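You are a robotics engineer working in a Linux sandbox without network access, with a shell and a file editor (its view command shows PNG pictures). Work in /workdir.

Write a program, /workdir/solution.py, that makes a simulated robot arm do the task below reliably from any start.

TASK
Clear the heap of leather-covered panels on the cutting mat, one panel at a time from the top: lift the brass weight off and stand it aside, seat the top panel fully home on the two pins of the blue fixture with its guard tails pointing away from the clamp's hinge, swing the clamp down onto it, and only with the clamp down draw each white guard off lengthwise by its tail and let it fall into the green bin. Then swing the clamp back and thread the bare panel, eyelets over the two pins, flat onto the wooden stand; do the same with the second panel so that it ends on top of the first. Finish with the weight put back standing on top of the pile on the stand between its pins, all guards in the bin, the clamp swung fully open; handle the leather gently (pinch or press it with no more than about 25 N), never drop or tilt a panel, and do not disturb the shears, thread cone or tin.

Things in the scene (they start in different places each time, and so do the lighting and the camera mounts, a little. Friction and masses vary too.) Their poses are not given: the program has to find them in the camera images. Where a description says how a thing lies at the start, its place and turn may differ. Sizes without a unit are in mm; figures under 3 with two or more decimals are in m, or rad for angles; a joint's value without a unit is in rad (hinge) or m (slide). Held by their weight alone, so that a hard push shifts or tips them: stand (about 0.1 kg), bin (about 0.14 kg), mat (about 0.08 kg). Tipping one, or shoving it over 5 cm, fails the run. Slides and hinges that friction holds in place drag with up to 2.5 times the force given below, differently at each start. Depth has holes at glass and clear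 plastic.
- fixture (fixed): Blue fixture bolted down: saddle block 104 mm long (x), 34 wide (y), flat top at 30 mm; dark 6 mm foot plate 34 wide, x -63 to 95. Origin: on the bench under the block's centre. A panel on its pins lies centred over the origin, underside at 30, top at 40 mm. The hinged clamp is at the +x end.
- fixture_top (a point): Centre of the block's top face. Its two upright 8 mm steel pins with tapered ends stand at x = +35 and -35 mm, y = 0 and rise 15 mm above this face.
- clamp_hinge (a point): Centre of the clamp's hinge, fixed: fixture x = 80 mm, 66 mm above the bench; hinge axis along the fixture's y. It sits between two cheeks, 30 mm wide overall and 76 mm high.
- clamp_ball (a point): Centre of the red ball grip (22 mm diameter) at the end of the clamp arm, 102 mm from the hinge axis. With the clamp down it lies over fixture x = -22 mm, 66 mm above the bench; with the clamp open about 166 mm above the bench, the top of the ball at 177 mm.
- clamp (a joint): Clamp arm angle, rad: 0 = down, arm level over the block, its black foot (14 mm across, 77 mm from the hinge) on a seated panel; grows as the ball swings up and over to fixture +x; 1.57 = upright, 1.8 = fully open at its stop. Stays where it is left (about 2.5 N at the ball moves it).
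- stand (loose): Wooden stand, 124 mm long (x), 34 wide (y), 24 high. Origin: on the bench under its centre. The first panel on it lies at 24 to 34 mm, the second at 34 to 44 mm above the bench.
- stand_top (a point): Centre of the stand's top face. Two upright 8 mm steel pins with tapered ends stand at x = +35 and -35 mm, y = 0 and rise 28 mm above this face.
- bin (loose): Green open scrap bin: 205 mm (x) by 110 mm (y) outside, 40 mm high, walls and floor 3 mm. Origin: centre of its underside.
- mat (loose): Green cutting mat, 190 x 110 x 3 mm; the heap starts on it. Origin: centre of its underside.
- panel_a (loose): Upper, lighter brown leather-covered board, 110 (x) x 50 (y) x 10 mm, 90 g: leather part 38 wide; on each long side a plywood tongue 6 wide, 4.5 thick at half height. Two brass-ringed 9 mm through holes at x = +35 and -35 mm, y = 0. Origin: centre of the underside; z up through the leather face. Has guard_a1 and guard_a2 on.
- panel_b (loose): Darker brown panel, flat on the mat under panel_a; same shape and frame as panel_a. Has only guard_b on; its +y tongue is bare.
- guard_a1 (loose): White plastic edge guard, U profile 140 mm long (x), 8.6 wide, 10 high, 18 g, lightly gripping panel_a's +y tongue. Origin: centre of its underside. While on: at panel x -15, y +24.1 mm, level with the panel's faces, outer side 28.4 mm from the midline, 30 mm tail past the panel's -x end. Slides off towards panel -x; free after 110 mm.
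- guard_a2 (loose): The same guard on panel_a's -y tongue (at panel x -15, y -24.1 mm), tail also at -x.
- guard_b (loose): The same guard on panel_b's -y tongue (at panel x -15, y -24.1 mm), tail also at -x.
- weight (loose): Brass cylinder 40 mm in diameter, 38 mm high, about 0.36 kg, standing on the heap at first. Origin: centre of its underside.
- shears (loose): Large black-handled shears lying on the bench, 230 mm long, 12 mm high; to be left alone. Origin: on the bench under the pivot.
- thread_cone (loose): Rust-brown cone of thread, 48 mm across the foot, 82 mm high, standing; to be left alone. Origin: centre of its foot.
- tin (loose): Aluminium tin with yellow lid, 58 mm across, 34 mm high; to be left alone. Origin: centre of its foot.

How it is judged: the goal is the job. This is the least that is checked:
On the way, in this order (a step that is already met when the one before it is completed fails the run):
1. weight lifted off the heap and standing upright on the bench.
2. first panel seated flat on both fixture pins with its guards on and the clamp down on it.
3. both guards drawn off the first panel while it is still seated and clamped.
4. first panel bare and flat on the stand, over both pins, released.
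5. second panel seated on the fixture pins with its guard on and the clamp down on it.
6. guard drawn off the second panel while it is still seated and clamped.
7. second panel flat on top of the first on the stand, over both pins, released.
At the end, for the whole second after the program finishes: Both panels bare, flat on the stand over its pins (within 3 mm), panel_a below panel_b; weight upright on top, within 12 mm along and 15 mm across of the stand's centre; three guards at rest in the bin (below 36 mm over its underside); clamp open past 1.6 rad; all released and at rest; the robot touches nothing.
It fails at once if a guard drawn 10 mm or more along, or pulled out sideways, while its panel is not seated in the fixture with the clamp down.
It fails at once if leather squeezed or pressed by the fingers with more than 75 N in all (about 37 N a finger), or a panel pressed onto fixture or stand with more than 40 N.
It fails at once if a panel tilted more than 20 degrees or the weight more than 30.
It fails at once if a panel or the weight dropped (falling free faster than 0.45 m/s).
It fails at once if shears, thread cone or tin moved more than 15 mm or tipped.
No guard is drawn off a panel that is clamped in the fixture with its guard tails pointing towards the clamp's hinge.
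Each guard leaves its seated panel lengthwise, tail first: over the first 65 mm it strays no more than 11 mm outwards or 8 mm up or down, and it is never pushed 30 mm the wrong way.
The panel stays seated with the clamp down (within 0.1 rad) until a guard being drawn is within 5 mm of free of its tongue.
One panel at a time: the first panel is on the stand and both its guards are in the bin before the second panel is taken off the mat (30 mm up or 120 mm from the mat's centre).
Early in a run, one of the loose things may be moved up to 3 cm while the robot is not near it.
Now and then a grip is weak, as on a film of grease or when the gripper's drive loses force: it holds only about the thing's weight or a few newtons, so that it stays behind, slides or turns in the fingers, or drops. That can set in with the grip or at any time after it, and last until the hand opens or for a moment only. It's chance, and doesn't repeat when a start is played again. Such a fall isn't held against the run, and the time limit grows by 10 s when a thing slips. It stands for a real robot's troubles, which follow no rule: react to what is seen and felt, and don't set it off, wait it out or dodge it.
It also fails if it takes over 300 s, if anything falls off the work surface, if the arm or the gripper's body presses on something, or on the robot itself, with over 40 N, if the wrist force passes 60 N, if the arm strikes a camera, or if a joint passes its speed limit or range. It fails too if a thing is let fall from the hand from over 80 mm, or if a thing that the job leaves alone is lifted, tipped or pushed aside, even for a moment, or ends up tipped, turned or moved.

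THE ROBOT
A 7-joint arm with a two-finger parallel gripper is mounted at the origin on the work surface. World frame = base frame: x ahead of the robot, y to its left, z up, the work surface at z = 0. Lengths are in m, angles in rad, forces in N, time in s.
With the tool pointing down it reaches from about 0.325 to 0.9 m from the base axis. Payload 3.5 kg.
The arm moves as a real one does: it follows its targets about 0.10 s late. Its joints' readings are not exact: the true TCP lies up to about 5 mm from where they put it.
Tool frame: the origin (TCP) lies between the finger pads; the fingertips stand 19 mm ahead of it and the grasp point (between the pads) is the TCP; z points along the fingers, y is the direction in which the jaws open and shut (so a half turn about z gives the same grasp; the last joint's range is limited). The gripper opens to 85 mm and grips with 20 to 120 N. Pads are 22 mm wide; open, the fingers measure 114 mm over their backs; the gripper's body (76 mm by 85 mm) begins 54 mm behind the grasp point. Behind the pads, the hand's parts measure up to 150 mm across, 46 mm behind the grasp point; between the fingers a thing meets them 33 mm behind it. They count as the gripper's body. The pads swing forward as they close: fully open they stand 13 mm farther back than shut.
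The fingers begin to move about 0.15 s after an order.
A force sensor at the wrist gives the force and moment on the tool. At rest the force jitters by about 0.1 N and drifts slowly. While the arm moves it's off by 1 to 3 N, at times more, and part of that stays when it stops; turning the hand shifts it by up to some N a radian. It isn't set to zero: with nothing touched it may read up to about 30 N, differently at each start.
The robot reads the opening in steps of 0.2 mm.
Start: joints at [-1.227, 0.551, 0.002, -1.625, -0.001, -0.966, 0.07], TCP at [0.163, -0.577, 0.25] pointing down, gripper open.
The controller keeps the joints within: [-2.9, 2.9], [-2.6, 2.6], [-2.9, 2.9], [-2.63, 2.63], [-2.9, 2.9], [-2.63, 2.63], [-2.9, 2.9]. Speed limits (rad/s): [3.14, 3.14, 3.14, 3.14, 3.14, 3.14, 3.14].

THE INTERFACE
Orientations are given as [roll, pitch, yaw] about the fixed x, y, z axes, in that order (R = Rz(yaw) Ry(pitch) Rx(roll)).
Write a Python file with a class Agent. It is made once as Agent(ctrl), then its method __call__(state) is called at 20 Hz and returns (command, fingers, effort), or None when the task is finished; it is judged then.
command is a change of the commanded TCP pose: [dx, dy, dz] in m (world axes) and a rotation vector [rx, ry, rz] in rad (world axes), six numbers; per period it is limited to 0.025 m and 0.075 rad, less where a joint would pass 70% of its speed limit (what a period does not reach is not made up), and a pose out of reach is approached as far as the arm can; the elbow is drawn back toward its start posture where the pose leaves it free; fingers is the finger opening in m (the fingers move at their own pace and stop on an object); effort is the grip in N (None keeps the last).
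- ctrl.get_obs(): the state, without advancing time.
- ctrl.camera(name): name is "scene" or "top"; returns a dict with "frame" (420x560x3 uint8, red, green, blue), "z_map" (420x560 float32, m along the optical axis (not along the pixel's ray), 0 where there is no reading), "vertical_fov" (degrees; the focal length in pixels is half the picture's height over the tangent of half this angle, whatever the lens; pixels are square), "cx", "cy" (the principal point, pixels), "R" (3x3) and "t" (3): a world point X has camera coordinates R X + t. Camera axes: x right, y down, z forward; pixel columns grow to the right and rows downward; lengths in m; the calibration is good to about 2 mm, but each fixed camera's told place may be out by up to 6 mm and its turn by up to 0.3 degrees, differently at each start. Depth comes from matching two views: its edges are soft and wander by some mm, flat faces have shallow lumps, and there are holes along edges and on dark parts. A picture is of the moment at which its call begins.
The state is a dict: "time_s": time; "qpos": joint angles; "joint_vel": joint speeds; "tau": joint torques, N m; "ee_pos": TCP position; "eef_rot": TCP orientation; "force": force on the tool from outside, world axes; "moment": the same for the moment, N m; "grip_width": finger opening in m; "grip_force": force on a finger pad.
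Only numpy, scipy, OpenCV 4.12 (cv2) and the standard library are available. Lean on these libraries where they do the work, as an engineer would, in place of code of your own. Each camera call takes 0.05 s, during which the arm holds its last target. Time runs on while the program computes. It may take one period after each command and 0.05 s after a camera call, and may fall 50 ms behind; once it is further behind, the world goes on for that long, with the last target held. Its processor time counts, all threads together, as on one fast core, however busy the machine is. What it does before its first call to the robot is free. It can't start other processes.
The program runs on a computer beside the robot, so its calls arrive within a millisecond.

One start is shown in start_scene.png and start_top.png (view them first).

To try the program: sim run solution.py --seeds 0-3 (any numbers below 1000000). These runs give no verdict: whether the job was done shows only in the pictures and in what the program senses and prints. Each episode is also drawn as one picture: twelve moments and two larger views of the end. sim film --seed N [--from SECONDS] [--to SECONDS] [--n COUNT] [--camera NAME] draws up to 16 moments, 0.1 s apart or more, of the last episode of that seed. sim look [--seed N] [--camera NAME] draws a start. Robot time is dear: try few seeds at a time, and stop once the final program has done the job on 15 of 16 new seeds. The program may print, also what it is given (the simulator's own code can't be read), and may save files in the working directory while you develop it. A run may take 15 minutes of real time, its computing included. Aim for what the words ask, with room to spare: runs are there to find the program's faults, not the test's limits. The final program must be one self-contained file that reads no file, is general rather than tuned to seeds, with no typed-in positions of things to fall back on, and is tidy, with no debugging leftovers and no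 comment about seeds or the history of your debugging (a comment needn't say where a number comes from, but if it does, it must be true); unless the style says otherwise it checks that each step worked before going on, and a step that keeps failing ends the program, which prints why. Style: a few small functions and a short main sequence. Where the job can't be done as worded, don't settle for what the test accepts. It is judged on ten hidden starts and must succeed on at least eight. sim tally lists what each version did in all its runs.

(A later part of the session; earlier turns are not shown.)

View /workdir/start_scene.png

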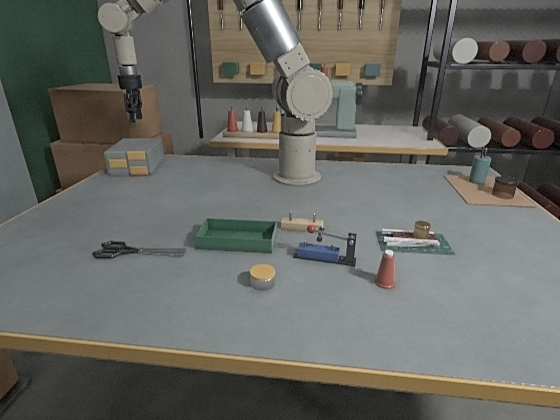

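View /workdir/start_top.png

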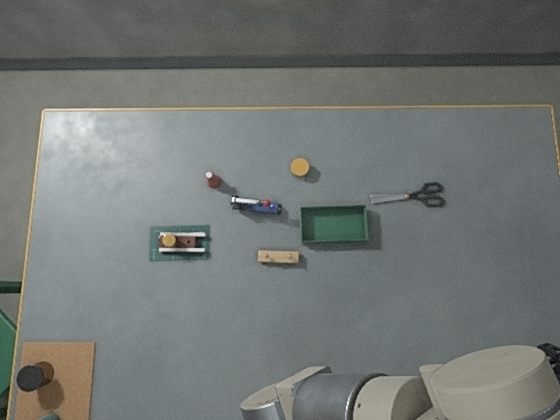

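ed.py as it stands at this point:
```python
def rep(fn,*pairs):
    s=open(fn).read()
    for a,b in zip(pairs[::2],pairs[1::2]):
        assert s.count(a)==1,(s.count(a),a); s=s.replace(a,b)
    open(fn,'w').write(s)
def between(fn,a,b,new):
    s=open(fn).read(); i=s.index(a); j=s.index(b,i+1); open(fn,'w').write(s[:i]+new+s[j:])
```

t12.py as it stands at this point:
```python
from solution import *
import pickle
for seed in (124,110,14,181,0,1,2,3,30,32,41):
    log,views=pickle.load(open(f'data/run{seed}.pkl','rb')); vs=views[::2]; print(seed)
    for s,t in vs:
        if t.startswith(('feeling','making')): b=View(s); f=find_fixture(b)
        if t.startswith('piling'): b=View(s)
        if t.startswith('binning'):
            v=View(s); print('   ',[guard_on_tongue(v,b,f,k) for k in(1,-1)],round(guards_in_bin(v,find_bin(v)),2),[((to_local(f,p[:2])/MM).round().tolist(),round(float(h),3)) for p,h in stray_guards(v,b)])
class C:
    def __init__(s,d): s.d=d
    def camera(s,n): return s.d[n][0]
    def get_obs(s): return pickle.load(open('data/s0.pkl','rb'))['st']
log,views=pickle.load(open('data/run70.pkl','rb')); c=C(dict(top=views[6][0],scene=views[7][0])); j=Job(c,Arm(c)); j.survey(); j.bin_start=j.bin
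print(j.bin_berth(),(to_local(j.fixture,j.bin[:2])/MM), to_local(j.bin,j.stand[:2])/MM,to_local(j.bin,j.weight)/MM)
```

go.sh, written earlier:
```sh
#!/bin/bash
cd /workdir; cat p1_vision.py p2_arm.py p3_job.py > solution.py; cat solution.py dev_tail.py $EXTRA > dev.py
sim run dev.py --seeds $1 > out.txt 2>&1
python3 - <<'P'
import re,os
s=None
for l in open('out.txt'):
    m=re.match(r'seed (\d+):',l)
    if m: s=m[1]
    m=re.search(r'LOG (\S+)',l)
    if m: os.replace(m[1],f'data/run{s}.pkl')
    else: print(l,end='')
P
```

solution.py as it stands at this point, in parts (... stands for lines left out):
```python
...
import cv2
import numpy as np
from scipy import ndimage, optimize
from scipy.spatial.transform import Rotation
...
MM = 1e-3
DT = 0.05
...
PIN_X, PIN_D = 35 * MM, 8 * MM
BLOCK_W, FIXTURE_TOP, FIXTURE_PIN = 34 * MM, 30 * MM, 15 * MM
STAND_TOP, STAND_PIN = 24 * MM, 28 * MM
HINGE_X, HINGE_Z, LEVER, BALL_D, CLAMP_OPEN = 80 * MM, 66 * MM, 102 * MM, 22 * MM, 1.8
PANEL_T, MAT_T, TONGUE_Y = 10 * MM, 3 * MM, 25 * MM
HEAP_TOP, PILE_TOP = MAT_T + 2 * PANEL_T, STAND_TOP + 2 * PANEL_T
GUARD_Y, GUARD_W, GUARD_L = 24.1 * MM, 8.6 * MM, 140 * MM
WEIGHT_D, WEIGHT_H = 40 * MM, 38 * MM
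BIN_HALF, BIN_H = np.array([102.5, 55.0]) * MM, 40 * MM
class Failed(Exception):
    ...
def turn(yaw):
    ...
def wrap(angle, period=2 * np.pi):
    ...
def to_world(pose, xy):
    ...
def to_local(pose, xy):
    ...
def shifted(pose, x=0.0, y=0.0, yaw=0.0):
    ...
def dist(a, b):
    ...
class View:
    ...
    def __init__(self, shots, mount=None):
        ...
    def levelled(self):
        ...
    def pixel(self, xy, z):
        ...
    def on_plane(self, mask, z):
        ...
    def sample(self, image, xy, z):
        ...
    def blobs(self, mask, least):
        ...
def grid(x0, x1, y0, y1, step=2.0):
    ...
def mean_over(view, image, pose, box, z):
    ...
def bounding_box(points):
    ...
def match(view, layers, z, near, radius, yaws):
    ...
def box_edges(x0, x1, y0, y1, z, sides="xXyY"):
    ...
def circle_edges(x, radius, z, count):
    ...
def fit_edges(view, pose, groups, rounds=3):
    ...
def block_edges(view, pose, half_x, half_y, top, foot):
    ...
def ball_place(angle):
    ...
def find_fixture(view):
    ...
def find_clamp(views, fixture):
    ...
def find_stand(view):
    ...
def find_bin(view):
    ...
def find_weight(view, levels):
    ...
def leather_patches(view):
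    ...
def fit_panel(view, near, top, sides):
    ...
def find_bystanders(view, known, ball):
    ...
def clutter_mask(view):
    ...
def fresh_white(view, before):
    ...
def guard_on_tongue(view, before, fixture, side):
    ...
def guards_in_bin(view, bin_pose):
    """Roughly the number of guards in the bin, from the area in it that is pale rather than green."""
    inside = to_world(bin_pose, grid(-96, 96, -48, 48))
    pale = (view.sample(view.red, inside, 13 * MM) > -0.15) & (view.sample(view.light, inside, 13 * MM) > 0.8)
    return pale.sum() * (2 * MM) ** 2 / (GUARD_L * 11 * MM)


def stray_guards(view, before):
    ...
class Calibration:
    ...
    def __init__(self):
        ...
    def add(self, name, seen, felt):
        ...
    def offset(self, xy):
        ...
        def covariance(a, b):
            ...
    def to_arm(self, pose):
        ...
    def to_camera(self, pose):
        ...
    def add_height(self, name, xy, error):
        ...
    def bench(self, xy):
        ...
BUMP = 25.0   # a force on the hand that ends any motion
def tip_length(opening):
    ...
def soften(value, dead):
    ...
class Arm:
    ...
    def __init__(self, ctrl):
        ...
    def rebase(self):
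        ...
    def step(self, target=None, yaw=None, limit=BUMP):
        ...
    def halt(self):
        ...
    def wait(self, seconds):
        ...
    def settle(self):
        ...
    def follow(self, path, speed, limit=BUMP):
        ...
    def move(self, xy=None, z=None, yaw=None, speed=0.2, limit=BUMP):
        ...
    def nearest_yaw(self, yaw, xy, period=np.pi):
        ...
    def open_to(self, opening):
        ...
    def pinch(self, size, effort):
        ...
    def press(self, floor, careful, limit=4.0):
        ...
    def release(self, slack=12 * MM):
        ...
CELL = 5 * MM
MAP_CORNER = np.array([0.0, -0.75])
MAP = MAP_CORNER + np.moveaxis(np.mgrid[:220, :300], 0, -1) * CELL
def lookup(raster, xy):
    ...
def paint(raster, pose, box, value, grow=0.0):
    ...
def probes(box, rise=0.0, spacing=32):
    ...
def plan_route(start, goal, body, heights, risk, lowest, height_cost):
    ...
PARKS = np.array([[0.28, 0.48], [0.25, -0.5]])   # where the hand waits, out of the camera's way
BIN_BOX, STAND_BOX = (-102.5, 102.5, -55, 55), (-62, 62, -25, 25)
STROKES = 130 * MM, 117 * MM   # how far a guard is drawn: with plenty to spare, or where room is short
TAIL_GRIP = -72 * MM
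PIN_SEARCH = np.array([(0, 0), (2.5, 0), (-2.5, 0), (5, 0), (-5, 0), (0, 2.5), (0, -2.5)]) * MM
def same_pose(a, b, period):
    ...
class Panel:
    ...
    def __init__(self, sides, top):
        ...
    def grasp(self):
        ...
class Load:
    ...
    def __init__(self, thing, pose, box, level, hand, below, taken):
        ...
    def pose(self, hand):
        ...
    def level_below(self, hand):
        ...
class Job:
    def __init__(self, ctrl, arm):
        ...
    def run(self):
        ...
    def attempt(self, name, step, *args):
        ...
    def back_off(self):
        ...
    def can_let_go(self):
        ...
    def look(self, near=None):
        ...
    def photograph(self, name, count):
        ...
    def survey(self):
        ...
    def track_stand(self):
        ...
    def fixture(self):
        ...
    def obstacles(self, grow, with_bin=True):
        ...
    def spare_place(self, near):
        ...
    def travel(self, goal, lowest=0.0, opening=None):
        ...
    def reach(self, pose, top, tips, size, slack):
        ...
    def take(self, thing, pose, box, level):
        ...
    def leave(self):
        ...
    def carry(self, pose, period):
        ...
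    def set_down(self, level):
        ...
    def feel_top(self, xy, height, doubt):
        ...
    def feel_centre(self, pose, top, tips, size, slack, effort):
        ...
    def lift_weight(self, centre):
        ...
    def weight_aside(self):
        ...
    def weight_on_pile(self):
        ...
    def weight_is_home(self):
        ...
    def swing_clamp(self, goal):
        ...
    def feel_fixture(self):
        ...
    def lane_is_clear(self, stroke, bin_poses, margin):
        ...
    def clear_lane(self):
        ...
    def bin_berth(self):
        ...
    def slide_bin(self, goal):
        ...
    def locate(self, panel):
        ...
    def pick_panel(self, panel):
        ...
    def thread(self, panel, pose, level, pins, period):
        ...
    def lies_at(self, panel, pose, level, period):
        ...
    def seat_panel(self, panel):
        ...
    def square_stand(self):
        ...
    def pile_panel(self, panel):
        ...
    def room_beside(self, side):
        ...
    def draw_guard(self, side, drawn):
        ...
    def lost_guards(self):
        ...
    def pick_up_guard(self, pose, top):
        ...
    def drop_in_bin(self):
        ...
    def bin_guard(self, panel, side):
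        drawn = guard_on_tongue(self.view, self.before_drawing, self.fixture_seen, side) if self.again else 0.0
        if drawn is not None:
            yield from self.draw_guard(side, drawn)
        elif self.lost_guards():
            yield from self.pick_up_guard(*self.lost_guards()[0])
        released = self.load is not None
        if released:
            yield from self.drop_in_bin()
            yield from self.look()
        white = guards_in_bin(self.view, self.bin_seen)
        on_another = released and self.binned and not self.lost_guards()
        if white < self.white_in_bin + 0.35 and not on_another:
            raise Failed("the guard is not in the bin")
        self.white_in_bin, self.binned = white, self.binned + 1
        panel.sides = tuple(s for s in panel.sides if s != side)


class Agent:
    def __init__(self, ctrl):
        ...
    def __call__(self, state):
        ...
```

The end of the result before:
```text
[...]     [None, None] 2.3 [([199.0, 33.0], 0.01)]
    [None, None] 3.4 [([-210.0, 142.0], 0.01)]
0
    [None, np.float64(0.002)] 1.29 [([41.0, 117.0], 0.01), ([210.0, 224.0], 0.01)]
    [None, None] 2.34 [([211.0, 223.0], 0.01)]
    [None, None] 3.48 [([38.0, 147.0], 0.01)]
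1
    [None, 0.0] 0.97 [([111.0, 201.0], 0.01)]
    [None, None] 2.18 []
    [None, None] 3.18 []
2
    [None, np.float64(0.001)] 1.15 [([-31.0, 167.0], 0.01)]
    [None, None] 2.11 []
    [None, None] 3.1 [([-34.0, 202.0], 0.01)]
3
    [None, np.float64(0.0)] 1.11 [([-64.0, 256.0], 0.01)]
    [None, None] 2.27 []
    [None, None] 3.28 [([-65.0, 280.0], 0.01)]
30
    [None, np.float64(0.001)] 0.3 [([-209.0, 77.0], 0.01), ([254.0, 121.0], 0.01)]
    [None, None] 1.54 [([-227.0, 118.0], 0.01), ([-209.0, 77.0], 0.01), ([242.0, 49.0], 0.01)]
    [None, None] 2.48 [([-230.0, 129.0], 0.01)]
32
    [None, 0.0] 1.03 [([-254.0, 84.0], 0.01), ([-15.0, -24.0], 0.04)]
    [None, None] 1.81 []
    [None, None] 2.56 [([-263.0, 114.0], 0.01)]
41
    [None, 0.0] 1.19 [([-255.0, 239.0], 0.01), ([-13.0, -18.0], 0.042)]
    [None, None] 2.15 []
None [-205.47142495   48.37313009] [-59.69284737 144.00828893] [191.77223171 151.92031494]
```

```bash
cd /workdir; python3 - <<'E'
from ed import *
between('p1_vision.py','    inside = to_world(bin_pose, grid(-96','    return pale','''    red = view.sample(view.red, to_world(bin_pose, grid(-96, 96, -48, 48)), 13 * MM)
    pale = red > 0.5 * np.percentile(red, 30)
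''')
rep('p1_vision.py','(GUARD_L * 11 * MM)','(GUARD_L * 13 * MM)')
rep('p3_job.py','''        on_another = released and self.binned and not self.lost_guards()
        if white < self.white_in_bin + 0.35 and not on_another:''','''        if white < self.white_in_bin + 0.35 and (not released or self.lost_guards()):   # it may lie on another''')
E
cat p1_vision.py p2_arm.py p3_job.py > solution.py; python3 t12.py | cut -c1-45 | sed 's/np.float64//' | paste -sd' ' | fold -w 200
(echo "FAULTS=[('binning a guard/travel',1,.1,'drop'),('binning a guard/draw_guard',2,.9,'drop'),('piling a panel on the stand/thread/travel',1,.4,'drop')]"; cat x_fault.py) > x1.py
EXTRA=x1.py ./go.sh 6 | grep -v ' cal '; ./go.sh 300-305 | grep -v ' cal '
```

```text
124     [None, (0.0)] 0.04 [([-278.0, 1     [None, (0.0)] 0.02 [([-293.0, 1     [None, (0.0)] 0.04 [([-293.0, 1     [None, (0.0)] 0.03 [([-293.0, 1     [None, (0.001)] 0.03 [([-293.0, 110     [None, (
0.0)] 1.19 [([-295.0, 1     [None, None] 1.89 []     [None, None] 2.79 [([-294.0, 205.0], 0.01     [None, None] 2.8 [([-294.0, 204.0], 0.01)     [None, None] 2.81 []     [None, None] 2.78 [([-293.0, 2
04.0], 0.01     [None, None] 2.78 [([-313.0, 205.0], 0.01     [None, None] 2.8 [([-313.0, 205.0], 0.01) 14     [0.0, (0.0)] 0.04 [([-15.0, 24.     [None, (0.0)] 1.18 [([-214.0, 9     [None, (0.001)] 1
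.2 [([-215.0,      [None, None] 1.91 []     [None, None] 2.96 [([-218.0, 129.0], 0.01 181     [None, (0.001)] 1.33 [([-208.0,     [None, (0.002)] 1.35 [([-208.0,     [None, (0.002)] 1.33 [([-208.0,   
  [None, None] 2.67 [([199.0, 33.0], 0.01)]     [None, None] 3.58 [([-210.0, 142.0], 0.01 0     [None, (0.002)] 1.32 [([41.0, 1     [None, None] 2.22 [([211.0, 223.0], 0.01)     [None, None] 3.62 [([3
8.0, 147.0], 0.01)] 1     [None, 0.0] 1.09 [([111.0, 201.0], 0.01)]     [None, None] 2.36 []     [None, None] 3.14 [] 2     [None, (0.001)] 1.25 [([-31.0,      [None, None] 2.07 []     [None, None] 3.
05 [([-34.0, 202.0], 0.01) 3     [None, (0.0)] 1.12 [([-64.0, 25     [None, None] 2.34 []     [None, None] 3.21 [([-65.0, 280.0], 0.01) 30     [None, (0.001)] 1.25 [([-209.0,     [None, None] 2.37 [([
-227.0, 118.0], 0.01     [None, None] 3.18 [([-230.0, 129.0], 0.01 32     [None, 0.0] 1.16 [([-254.0, 84.0], 0.01),     [None, None] 1.88 []     [None, None] 2.86 [([-263.0, 114.0], 0.01 41     [None,
 0.0] 1.09 [([-255.0, 239.0], 0.01)     [None, None] 1.89 [] None [-205.47142495   48.37313009] [-59.69284
seed 6: ran (79.2 s, 0.4 s of it while the program computed)
  peaks (forces smoothed over 0.04 s; joint_speed as a share of its limit): {'wrist_N': 15.08, 'joint_speed': 0.43}
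  printed:
    0-26 standing the weight aside
    26-32 opening the clamp
    32-43 feeling for the fixture
    43-43 making room to draw the guards
       thread off [0.1, -0.1] dz 0.1 tries 1
    43-54 seating a panel
    54-63 closing the clamp
       FAULT binning a guard/travel drop 70 [625.9, -178.4, 69.0]
    70 s, binning a guard: it slipped out of the fingers
    73 s, binning a guard: the guard is not in the bin
    74 s, binning a guard: the guard is not in the bin
    75 s, binning a guard: the guard is not in the bin
    76 s, binning a guard: the guard is not in the bin
    77 s, binning a guard: the guard is not in the bin
    Giving up: binning a guard keeps failing: the guard is not in the bin
seed 6 drawn, picture: /workdir/pics/film_46_6.png
1 run
seed 300: ran (209.08 s, 2.13 s of it while the program computed)
  peaks (forces smoothed over 0.04 s; joint_speed as a share of its limit): {'wrist_N': 16.53, 'joint_speed': 0.5}
  printed:
    0-25 standing the weight aside
    25-34 opening the clamp
    34-46 feeling for the fixture
    46-46 making room to draw the guards
       thread off [0.1, 0.0] dz 0.3 tries 1
    46-56 seating a panel
    56-66 closing the clamp
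    66-78 binning a guard
    78-92 binning a guard
    92-101 opening the clamp
       thread off [0.0, -0.1] dz -0.2 tries 1
    101-126 piling a panel on the stand
       thread off [0.0, 0.0] dz 0.1 tries 1
    126-137 seating a panel
    137-146 closing the clamp
    146-159 binning a guard
    159-168 opening the clamp
    173 s, piling a panel on the stand: the grip went weak
    173 s, piling a panel on the stand: it slipped out of the fingers
       thread off [0.0, -0.1] dz -0.4 tries 1
    168-195 piling a panel on the stand
    195-208 putting the weight on the pile
seed 301: ran (198.34 s, 1.74 s of it while the program computed)
  peaks (forces smoothed over 0.04 s; joint_speed as a share of its limit): {'wrist_N': 18.52, 'joint_speed': 0.49}
  printed:
    0-26 standing the weight aside
    26-33 opening the clamp
    33-44 feeling for the fixture
    44-44 making room to draw the guards
       thread off [-2.5, -0.1] dz -0.4 tries 3
    44-59 seating a panel
    59-68 closing the clamp
    68-80 binning a guard
    80-94 binning a guard
    94-103 opening the clamp
       thread off [0.0, -0.1] dz -0.2 tries 1
    103-128 piling a panel on the stand
       thread off [-0.3, 0.0] dz 0.3 tries 1
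    128-139 seating a panel
    139-148 closing the clamp
    148-161 binning a guard
    161-169 opening the clamp
       thread off [0.0, -0.1] dz -0.3 tries 1
    169-183 piling a panel on the stand
    183-197 putting the weight on the pile
seed 302: ran (196.87 s, 1.68 s of it while the program computed)
  peaks (forces smoothed over 0.04 s; joint_speed as a share of its limit): {'wrist_N': 17.46, 'joint_speed': 0.4}
  printed:
    0-25 standing the weight aside
    25-33 opening the clamp
    33-45 feeling for the fixture
    45-45 making room to draw the guards
       thread off [-0.3, 0.4] dz 0.3 tries 1
    45-57 seating a panel
    57-67 closing the clamp
    67-79 binning a guard
    79-92 binning a guard
    92-101 opening the clamp
       thread off [0.1, -0.0] dz -0.4 tries 1
    101-125 piling a panel on the stand
       thread off [-0.4, 0.4] dz -0.0 tries 1
    125-137 seating a panel
    137-146 closing the clamp
    146-161 binning a guard
    161-170 opening the clamp
       thread off [0.0, -0.1] dz -0.2 tries 1
    170-183 piling a panel on the stand
    183-195 putting the weight on the pile
seed 303: ran (210.92 s, 1.77 s of it while the program computed)
  peaks (forces smoothed over 0.04 s; joint_speed as a share of its limit): {'wrist_N': 15.78, 'joint_speed': 0.39}
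  printed:
    0-26 standing the weight aside
    26-34 opening the clamp
    34-45 feeling for the fixture
    45-57 making room to draw the guards
       thread off [0.3, -0.0] dz 0.1 tries 1
    57-70 seating a panel
    70-79 closing the clamp
    79-92 binning a guard
    92-105 binning a guard
    105-114 opening the clamp
       thread off [0.0, -0.1] dz -0.2 tries 1
    114-140 piling a panel on the stand
       thread off [0.1, 0.1] dz 0.1 tries 1
    140-151 seating a panel
    151-160 closing the clamp
    160-173 binning a guard
    173-182 opening the clamp
       thread off [0.0, -0.1] dz -0.0 tries 1
    182-196 piling a panel on the stand
    196-209 putting the weight on the pile
seed 304: ran (193.52 s, 1.62 s of it while the program computed)
  peaks (forces smoothed over 0.04 s; joint_speed as a share of its limit): {'wrist_N': 17.32, 'joint_speed': 0.44}
  printed:
    0-25 standing the weight aside
    25-33 opening the clamp
    33-46 feeling for the fixture
    46-46 making room to draw the guards
       thread off [0.2, -0.0] dz 0.4 tries 1
    46-57 seating a panel
    57-66 closing the clamp
    66-78 binning a guard
    78-91 binning a guard
    91-100 opening the clamp
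       thread off [0.0, -0.1] dz -0.1 tries 1
    100-124 piling a panel on the stand
       thread off [0.1, 0.0] dz 0.1 tries 1
    124-135 seating a panel
    135-145 closing the clamp
    145-157 binning a guard
    157-166 opening the clamp
       thread off [0.0, -0.1] dz -0.2 tries 1
    166-179 piling a panel on the stand
    179-192 putting the weight on the pile
seed 305: ran (242.68 s, 2.38 s of it while the program computed)
  peaks (forces smoothed over 0.04 s; joint_speed as a share of its limit): {'wrist_N': 14.46, 'joint_speed': 0.5}
  printed:
    0-26 standing the weight aside
    26-33 opening the clamp
    33-45 feeling for the fixture
    45-45 making room to draw the guards
    64 s, seating a panel: the eyelets did not find the pins
    100 s, seating a panel: the eyelets did not find the pins
    133 s, seating a panel: the eyelets did not find the pins
    167 s, seating a panel: the eyelets did not find the pins
    200 s, seating a panel: the eyelets did not find the pins
    234 s, seating a panel: the eyelets did not find the pins
    Giving up: seating a panel keeps failing: the eyelets did not find the pins
seed 300 drawn, picture: /workdir/pics/film_52_300.png
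seed 301 drawn, picture: /workdir/pics/film_52_301.png
seed 302 drawn, picture: /workdir/pics/film_52_302.png
seed 303 drawn, picture: /workdir/pics/film_52_303.png
seed 304 drawn, picture: /workdir/pics/film_52_304.png
seed 305 drawn, picture: /workdir/pics/film_52_305.png
6 run
```

```bash
cd /workdir && cat p1_vision.py
```

```bash
cd /workdir && cat p2_arm.py; cat go.sh dev_tail.py lg.py t4.py t7.py
```

```bash
cd /workdir && cat p3_job.py
```

```bash
cd /workdir && cat out.txt | tail -120; ls pics | tail -20
```

```text
"""Strip the edge guards off a heap of leather panels and pile the panels on a stand.

The top camera finds the things; touch then ties the camera's picture to the arm's own
coordinates. Each step is a generator that yields one command per control period.
Poses on the bench are arrays [x, y, yaw]. Units: m, rad, N, s.
"""
import cv2
import numpy as np
from scipy import ndimage, optimize
from scipy.spatial.transform import Rotation

cv2.setNumThreads(1)
MM = 1e-3
DT = 0.05

# Sizes of the things.
PIN_X, PIN_D = 35 * MM, 8 * MM
BLOCK_W, FIXTURE_TOP, FIXTURE_PIN = 34 * MM, 30 * MM, 15 * MM
STAND_TOP, STAND_PIN = 24 * MM, 28 * MM
HINGE_X, HINGE_Z, LEVER, BALL_D, CLAMP_OPEN = 80 * MM, 66 * MM, 102 * MM, 22 * MM, 1.8
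PANEL_T, MAT_T, TONGUE_Y = 10 * MM, 3 * MM, 25 * MM
HEAP_TOP, PILE_TOP = MAT_T + 2 * PANEL_T, STAND_TOP + 2 * PANEL_T
GUARD_Y, GUARD_W, GUARD_L = 24.1 * MM, 8.6 * MM, 140 * MM
WEIGHT_D, WEIGHT_H = 40 * MM, 38 * MM
BIN_HALF, BIN_H = np.array([102.5, 55.0]) * MM, 40 * MM


class Failed(Exception):
    """A step did not work."""


# ---------------------------------------------------------------- plane geometry

def turn(yaw):
    c, s = np.cos(yaw), np.sin(yaw)
    return np.array([[c, -s], [s, c]])


def wrap(angle, period=2 * np.pi):
    return (angle + period / 2) % period - period / 2


def to_world(pose, xy):
    return np.asarray(xy) @ turn(pose[2]).T + pose[:2]


def to_local(pose, xy):
    return (np.asarray(xy) - pose[:2]) @ turn(pose[2])


def shifted(pose, x=0.0, y=0.0, yaw=0.0):
    return np.r_[to_world(pose, (x, y)), pose[2] + yaw]


def dist(a, b):
    return np.linalg.norm(np.asarray(a)[..., :2] - np.asarray(b)[..., :2], axis=-1)


# ---------------------------------------------------------------- vision

class View:
    """A few averaged pictures, with colours and heights taken relative to the bench."""

    def __init__(self, shots, mount=None):
        cam = shots[0]
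        self.R, self.t = mount or (np.asarray(cam["R"]), np.asarray(cam["t"]))
        rows, cols = cam["z_map"].shape
        self.focal = rows / 2 / np.tan(np.radians(cam["vertical_fov"]) / 2)
        self.centre = np.array([cam["cx"], cam["cy"]])
        self.eye = -self.R.T @ self.t
        v, u = np.mgrid[:rows, :cols]
        self.rays = (np.dstack([(u - cam["cx"]) / self.focal, (v - cam["cy"]) / self.focal,
                                np.ones_like(u)]) @ self.R).astype(np.float32)
        depths = np.array([s["z_map"] for s in shots])
        count = (depths > 0).sum(0)
        depth = depths.sum(0) / np.maximum(count, 1)
        holes = count == 0
        depth[holes] = cv2.dilate(depth, np.ones((5, 5)))[holes]
        points = self.eye + self.rays * depth[..., None]
        x, y, z = np.moveaxis(points, -1, 0)
        self.reach = (depth > 0) & (x > 0.2) & (np.hypot(x, y) < 0.95) & (abs(y) < 0.6) & (z > -0.03)
        bench = (self.reach & (abs(z) < 0.02))[::4, ::4]
        basis = np.dstack([np.ones_like(x), x, y])
        a, b = basis[::4, ::4][bench], z[::4, ::4][bench]
        keep = np.ones(len(b), bool)
        for _ in range(3):
            plane = np.linalg.lstsq(a[keep], b[keep], rcond=None)[0]
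            keep = abs(b - a @ plane) < 5 * MM
        self.plane = plane
        self.height = (z - basis @ plane).astype(np.float32)
        image = np.mean([s["frame"] for s in shots], axis=0, dtype=np.float32)
        self.rgb = image / np.median(image[::4, ::4][bench], axis=0)
        self.light = self.rgb.mean(2)
        self.red = (self.rgb[..., 0] - self.rgb[..., 1]) / (self.light + 0.02)
        self.yellow = (self.rgb[..., 1] - self.rgb[..., 2]) / (self.light + 0.02)
        # Thin, bright and colourless, as the guards are.
        self.white = cv2.morphologyEx(self.rgb.min(2), cv2.MORPH_TOPHAT, np.ones((9, 9)))

    def levelled(self):
        """The camera's R and t, corrected so that the bench comes out level and at height zero."""
        level, slope_x, slope_y = self.plane
        R = self.R @ Rotation.from_rotvec([slope_y, -slope_x, 0]).as_matrix()
        return R, -R @ (self.eye - [0, 0, level + self.plane[1:] @ self.eye[:2]])

    def pixel(self, xy, z):
        p = np.asarray(xy) @ self.R[:, :2].T + np.multiply.outer(z, self.R[:, 2]) + self.t
        return p[..., :2] / p[..., 2:] * self.focal + self.centre

    def on_plane(self, mask, z):
        rays = self.rays[mask]
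        return self.eye[:2] + rays[:, :2] * (z - self.eye[2]) / rays[:, 2:]

    def sample(self, image, xy, z):
        """The image at a two-dimensional array of bench points at height z."""
        return cv2.remap(image, self.pixel(xy, z).astype(np.float32), None, cv2.INTER_CUBIC)

    def blobs(self, mask, least):
        """Connected patches within reach as (mask, height of the top), largest first."""
        n, labels, stats, _ = cv2.connectedComponentsWithStats((mask & self.reach).astype(np.uint8))
        order = 1 + np.argsort(-stats[1:, cv2.CC_STAT_AREA])
        masks = [labels == i for i in order[:12] if stats[i, cv2.CC_STAT_AREA] >= least]
        return [(m, np.percentile(self.height[m], 70)) for m in masks]


def grid(x0, x1, y0, y1, step=2.0):
    """Points filling a rectangle given in mm."""
    return np.dstack(np.meshgrid(np.arange(x0, x1 + 0.01, step), np.arange(y0, y1 + 0.01, step))) * MM


def mean_over(view, image, pose, box, z):
    return view.sample(image, to_world(pose, grid(*box)), z).mean()


def bounding_box(points):
    """Pose, length and width of the smallest rectangle around the points."""
    centre, (a, b), angle = cv2.minAreaRect((points / MM).astype(np.float32))
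    yaw = np.radians(angle) + (np.pi / 2 if b > a else 0)
    return np.r_[np.array(centre) * MM, yaw], max(a, b) * MM, min(a, b) * MM


def match(view, layers, z, near, radius, yaws):
    """Best pose and score of a pattern: layers of (image, [(box in mm, weight), ...])."""
    size = 100
    x, y = np.moveaxis(grid(-size, size, -size, size), -1, 0)
    span = size + 2 * round(radius / MM / 2)
    around = grid(-span, span, -span, span)
    patterns = []
    for _, boxes in layers:
        pattern = np.zeros(x.shape, np.float32)
        for (x0, x1, y0, y1), weight in boxes:
            inside = (x >= x0 * MM) & (x <= x1 * MM) & (y >= y0 * MM) & (y <= y1 * MM)
            pattern[inside] += weight / inside.sum()
        patterns.append(pattern)
    best = None, -np.inf
    for yaw in yaws:
        frame = np.r_[near[:2], yaw]
        uv = view.pixel(to_world(frame, around), z).astype(np.float32)
        score = sum(cv2.matchTemplate(cv2.remap(image, uv, None, cv2.INTER_LINEAR), p, cv2.TM_CCORR)
                    for (image, _), p in zip(layers, patterns))
        _, top, _, at = cv2.minMaxLoc(score)
        if top > best[1]:
            best = shifted(frame, *(2 * np.array(at) - (span - size)) * MM), top
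    return best


def box_edges(x0, x1, y0, y1, z, sides="xXyY"):
    """Short pieces of a rectangle's outline (mm) as rows [x, y, nx, ny, half length, z]."""
    rows = []
    for side in sides:
        along_y = side in "xX"
        lo, hi = (y0, y1) if along_y else (x0, x1)
        cuts = np.linspace(lo + 2, hi - 2, max(1, round((hi - lo) / 14)) + 1)
        at = dict(x=x0, X=x1, y=y0, Y=y1)[side]
        sign = 1 if side.isupper() else -1
        for a, b in zip(cuts, cuts[1:]):
            place = [at * MM, (a + b) / 2 * MM, sign, 0] if along_y else [(a + b) / 2 * MM, at * MM, 0, sign]
            rows.append(place + [(b - a) / 2 * MM, z])
    return rows


def circle_edges(x, radius, z, count):
    """Pieces of a circle (mm) on the x axis, in the same form."""
    angles = np.arange(count) * 2 * np.pi / count
    return [[(x + radius * c) * MM, radius * s * MM, c, s, radius * MM / 10, z]
            for c, s in zip(np.cos(angles), np.sin(angles))]


def fit_edges(view, pose, groups, rounds=3):
    """Refine a pose on groups of (image, edge pieces); each image falls off outward at its edges."""
    across = np.arange(-4.5, 4.6, 0.5) * MM
    for _ in range(rounds):
        rows, shifts, weights = [], [], []
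        for image, edges in groups:
            e = np.array(edges)
            normal, tangent = e[:, 2:4], e[:, [3, 2]] * [-1, 1]
            slope = 0
            for along in np.linspace(-0.8, 0.8, 5):
                line = (e[:, :2] + tangent * e[:, 4:5] * along)[:, None] + normal[:, None] * across[:, None]
                slope = slope - np.gradient(view.sample(image, to_world(pose, line), e[:, 5:6]), axis=1)
            slope = np.maximum(slope, 1e-9)
            peak = slope.max(1)
            crest = np.maximum(slope - 0.6 * peak[:, None], 0)
            shifts.append(crest @ across / crest.sum(1))
            weights.append(np.minimum(peak / np.percentile(peak, 75), 1))
            rows.append(np.c_[normal, e[:, 0] * e[:, 3] - e[:, 1] * e[:, 2]])
        a, b, w = np.vstack(rows), np.concatenate(shifts), np.concatenate(weights)
        step = np.zeros(3)
        for _ in range(5):
            k = w / np.sqrt(1 + ((b - a @ step) / MM) ** 2)
            step = np.linalg.lstsq(a * k[:, None], b * k, rcond=1e-4)[0]
        pose = shifted(pose, *step)
    return pose


def block_edges(view, pose, half_x, half_y, top, foot):
    """A block's silhouette: the foot of the sides that face the camera, the top of the others."""
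    ex, ey = to_local(pose, view.eye[:2]) / MM
    facing = dict(x=ex < -half_x, X=ex > half_x, y=ey < -half_y, Y=ey > half_y)
    return [row for side, seen in facing.items()
            for row in box_edges(-half_x, half_x, -half_y, half_y, foot if seen else top, side)]


def ball_place(angle):
    """The ball's x and z in the fixture's frame."""
    return HINGE_X - LEVER * np.cos(angle), HINGE_Z + LEVER * np.sin(angle)


def find_fixture(view):
    found = [m for m, h in view.blobs(view.yellow < -0.07, 40) if 10 * MM < h < 90 * MM]
    if not found:
        raise Failed("the fixture is not in sight")
    blue = np.maximum(view.rgb[..., 2] - view.rgb[..., 0], 0)
    blue /= np.percentile(blue[found[0]], 70)
    rough, _, _ = bounding_box(view.on_plane(found[0], FIXTURE_TOP))
    layers = [(np.minimum(blue, 1), [((-52, 52, -17, 17), 1)]), (view.height, [((70, 90, -15, 15), 3)])]
    pose, _ = match(view, layers, 24 * MM, rough, 20 * MM, rough[2] + np.radians(np.r_[-12:13:2, 168:193:2]))
    edges = np.array(block_edges(view, pose, 52, 17, FIXTURE_TOP, 6 * MM))
    ends = edges[:, 2] != 0
    near = edges[:, 3] * to_local(pose, view.eye[:2])[1] > 0
    if mean_over(view, view.height, pose, (-20, 30, -4, 4), HINGE_Z) > 40 * MM:
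        pose = fit_edges(view, pose, [(blue, edges[near | ends])], rounds=5)   # the clamp hides the far side
        return fit_edges(view, pose, [(blue, edges[near]), (view.rgb[..., 2], edges[ends])])
    pose = fit_edges(view, pose, [(blue, edges)])
    return fit_edges(view, pose, [(blue, edges[~ends]), (view.rgb[..., 2], edges[ends])])


def find_clamp(views, fixture):
    """The clamp's angle, from where on its arc all the cameras see the red ball."""
    angles = np.arange(-0.1, 1.9, 0.01)
    x, z = ball_place(angles)
    centres = to_world(fixture, np.c_[x, 0 * x])[:, None]
    score = 1.0
    for view in views:
        red = cv2.GaussianBlur(np.maximum(view.rgb[..., 0] - view.rgb[..., 1], 0), (0, 0), 2.0)
        score = score * np.maximum(view.sample(red, centres, z[:, None])[:, 0], 0)
    if score.max() ** (1 / len(views)) < 0.06:
        raise Failed("the clamp's ball is not in sight")
    return angles[score.argmax()]


def find_stand(view):
    wood = view.rgb[..., 0] - view.rgb[..., 2]
    for mask, height in view.blobs((view.red > 0.06) & (view.yellow > 0.08) & (view.red < 0.33), 200):
        pose, length, width = bounding_box(view.on_plane(mask, STAND_TOP))
        if 12 * MM < height < 36 * MM and 110 * MM < length < 145 * MM and 25 * MM < width < 50 * MM:
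            return fit_edges(view, pose, [(wood, block_edges(view, pose, 62, 17, STAND_TOP, 8 * MM))])
    raise Failed("the stand is not in sight")


def find_bin(view):
    green = (view.red < -0.12) & (view.yellow > 0.07)
    for mask, _ in view.blobs(green, 900):
        pose, length, width = bounding_box(view.on_plane(mask, BIN_H))
        rim = np.array(box_edges(-101, 101, -53, 53, BIN_H))[None, :, :2]
        if view.sample(view.height, to_world(pose, rim), BIN_H).mean() > 6 * MM and length > 0.17:
            return fit_edges(view, pose, [(-view.red, block_edges(view, pose, 102.5, 55, BIN_H, 0))])
    raise Failed("the bin is not in sight")


def find_weight(view, levels):
    """Centre of the brass weight, and which of the given levels it stands on."""
    brass = view.rgb[..., 0] + view.rgb[..., 1] - 2 * view.rgb[..., 2]
    for mask, _ in view.blobs((view.yellow > 0.18) & (view.red > 0.05), 60):
        shine = np.percentile(brass[mask & (view.height > view.height[mask].max() - 8 * MM)], 70)
        face = mask & (brass > 0.6 * shine) & (view.height > view.height[mask].max() - 30 * MM)
        height = np.percentile(view.height[face], 80)
        level = min(levels, key=lambda z: abs(z + WEIGHT_H - height))
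        top = level + WEIGHT_H
        pose, length, width = bounding_box(view.on_plane(face, top))
        if abs(top - height) < 9 * MM and width > 28 * MM and length < 48 * MM:
            return fit_edges(view, pose, [(brass, circle_edges(0, 20, top - 2 * MM, 24))])[:2], level
    raise Failed("the weight is not in sight")


def leather_patches(view):
    """Middle and height of each brown patch that is low enough to be a panel."""
    brown = (view.red > 0.08) & (view.red > 1.5 * view.yellow)
    return [(view.on_plane(m, h).mean(0), h) for m, h in view.blobs(brown, 200)
            if view.height[m].max() < h + 20 * MM < 75 * MM and h > 4 * MM]


def fit_panel(view, near, top, sides):
    """Pose of a panel whose face is at height `top`, with guards on the given sides (+1, -1)."""
    leather = np.clip(view.red - 0.5 * view.yellow, 0, 0.25) * 4
    wood = cv2.morphologyEx(view.rgb[..., 0], cv2.MORPH_TOPHAT, np.ones((5, 5)))
    guards = [(-85, 55, s * 24.1 - 4.3, s * 24.1 + 4.3) for s in sides]
    tongues = [(-55, 55, s * 22 - 3, s * 22 + 3) for s in (1, -1) if s not in sides]
    layers = [(leather, [((-55, 55, -18, 18), 1)]),
              (np.clip(view.white, 0, 0.8), [(box, 1.5) for box in guards]),
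              (np.clip(wood, 0, 0.5), [(box, 1.5) for box in tongues])]
    pose, _ = match(view, layers, top, near, 24 * MM, np.radians(np.arange(0, 360, 6)))
    inner = [19.8 if s in sides else 19 for s in (-1, 1)]
    groups = [(-view.light, box_edges(-55, 55, -inner[0], inner[1], top - 1 * MM, "yY"))]
    groups += [(view.rgb.min(2), box_edges(*box, top - 1 * MM, "xX") * 3) for box in guards]
    groups += [(view.rgb[..., 0], box_edges(*box, top - 3 * MM, "xX") * 2) for box in tongues]
    if not tongues:   # the eyelets tell the upper panel from the one that shows beneath it
        holes = cv2.morphologyEx(view.light, cv2.MORPH_BLACKHAT, np.ones((5, 5)))
        layers.append((holes, [((x - 3.1, x + 3.1, -3.1, 3.1), 0.4) for x in (-35, 35)]))
    pose, _ = match(view, layers, top, pose, 10 * MM, pose[2] + np.radians(np.arange(-5, 6)))
    if mean_over(view, leather, pose, (-50, 50, -14, 14), top) < 0.2:
        raise Failed("the panel is not in sight")
    return fit_edges(view, pose, groups)


def find_bystanders(view, known, ball):
    """The thread cone and the tin as (centre, radius, height): round, warm-coloured and not known."""
    warm = ((view.red > 0.12) & (view.height < 0.1)).astype(np.uint8)
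    cv2.circle(warm, np.rint(view.pixel(*ball)).astype(int).tolist(), 7, 0, -1)
    found = []
    for mask, height in view.blobs(warm > 0, 80):
        tall = np.median(view.yellow[mask]) < 0.2
        pose, length, width = bounding_box(view.on_plane(mask, 20 * MM if tall else 34 * MM))
        if height > 20 * MM and width > 30 * MM and length < 90 * MM and dist(known, pose).min() > 45 * MM:
            found.append((pose[:2], 30 * MM, 82 * MM if tall else 34 * MM))
    return found


def clutter_mask(view):
    """Pixels that are not bare bench."""
    smooth = cv2.blur(np.dstack([view.height, view.red, view.yellow, view.light]), (3, 3))
    height, red, yellow, light = np.moveaxis(smooth, -1, 0)
    outlines = cv2.morphologyEx(view.light, cv2.MORPH_BLACKHAT, np.ones((4, 4))) > 0.1
    return ((height > 6.5 * MM) | (np.maximum(abs(red), abs(yellow)) > 0.07) | (light < 0.4)
            | (outlines & (height > 2 * MM)) | ~view.reach)


def fresh_white(view, before):
    """How much of a thin, colourless thing each pixel shows that was not there in an earlier view."""
    gain = view.rgb.min(2) - before.rgb.min(2)
    return np.minimum(cv2.morphologyEx(gain, cv2.MORPH_TOPHAT, np.ones((9, 9))), np.minimum(gain, view.white))


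def guard_on_tongue(view, before, fixture, side):
    """How far the guard on one side of the seated panel is drawn out; None if there is none."""
    line = grid(-200, -62, side * 24.1 - 2, side * 24.1 + 2, 1.0)
    white = view.sample(fresh_white(view, before), to_world(fixture, line), FIXTURE_TOP + PANEL_T).mean(0)[::-1]
    tail = 62 + np.argmax(np.r_[white, 0] < max(0.4 * np.median(white[:15]), 0.12))
    return max(tail - 85, 0) * MM if 76 < tail < 190 else None


def guards_in_bin(view, bin_pose):
    """Roughly the number of guards in the bin, from the area in it that is pale rather than green."""
    red = view.sample(view.red, to_world(bin_pose, grid(-96, 96, -48, 48)), 13 * MM)
    pale = red > 0.5 * np.percentile(red, 30)
    return pale.sum() * (2 * MM) ** 2 / (GUARD_L * 13 * MM)


def stray_guards(view, before):
    """Pose and top height of each white bar that was not there in an earlier view."""
    fresh = (fresh_white(view, before) > 0.13) & (view.height < 0.06) & (view.red + view.yellow < 0.15)
    found = []
    for mask, height in view.blobs(cv2.morphologyEx(fresh.astype(np.uint8), cv2.MORPH_CLOSE, np.ones((3, 3))) > 0, 50):
        top = height + 3 * MM if height > 18 * MM else 10 * MM
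        pose, length, width = bounding_box(view.on_plane(mask, top))
        if 100 * MM < length < 160 * MM and width < 22 * MM:
            found.append((pose, top))
    return found


class Calibration:
    """Maps the camera's bench coordinates to the arm's, from places both have measured.

    The difference is taken to be a shift, a slight turn and scaling, and a small smooth remainder.
    """

    def __init__(self):
        self.pairs, self.heights = {}, {}

    def add(self, name, seen, felt):
        if dist(seen, felt) > 20 * MM:
            raise Failed(f"camera and touch disagree about the {name}")
        self.pairs[name] = complex(*seen[:2]), complex(*felt[:2])

    def offset(self, xy):
        if not self.pairs:
            return np.zeros(2)
        seen, felt = np.array(list(self.pairs.values())).T

        def covariance(a, b):
            a, b = a - seen.mean(), b - seen.mean()
            return 0.01 ** 2 + 0.005 ** 2 * a * b.conj() + MM ** 2 * np.exp(-abs(a - b) ** 2 / 0.2 ** 2)

        weights = np.linalg.solve(covariance(seen[:, None], seen) + (0.7 * MM) ** 2 * np.eye(len(seen)), felt - seen)
        offset = covariance(complex(*xy[:2]), seen) @ weights
        return np.array([offset.real, offset.imag])

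    def to_arm(self, pose):
        return np.r_[pose[:2] + self.offset(pose), pose[2:]]

    def to_camera(self, pose):
        return np.r_[pose[:2] - self.offset(pose), pose[2:]]

    def add_height(self, name, xy, error):
        self.heights[name] = np.array(xy[:2]), error

    def bench(self, xy):
        """The height the arm reads for the bench near a place."""
        if not self.heights:
            return 0.0
        weights = [1 / (dist(p, xy) + 0.02) ** 2 for p, _ in self.heights.values()]
        return np.average([e for _, e in self.heights.values()], weights=weights)
```

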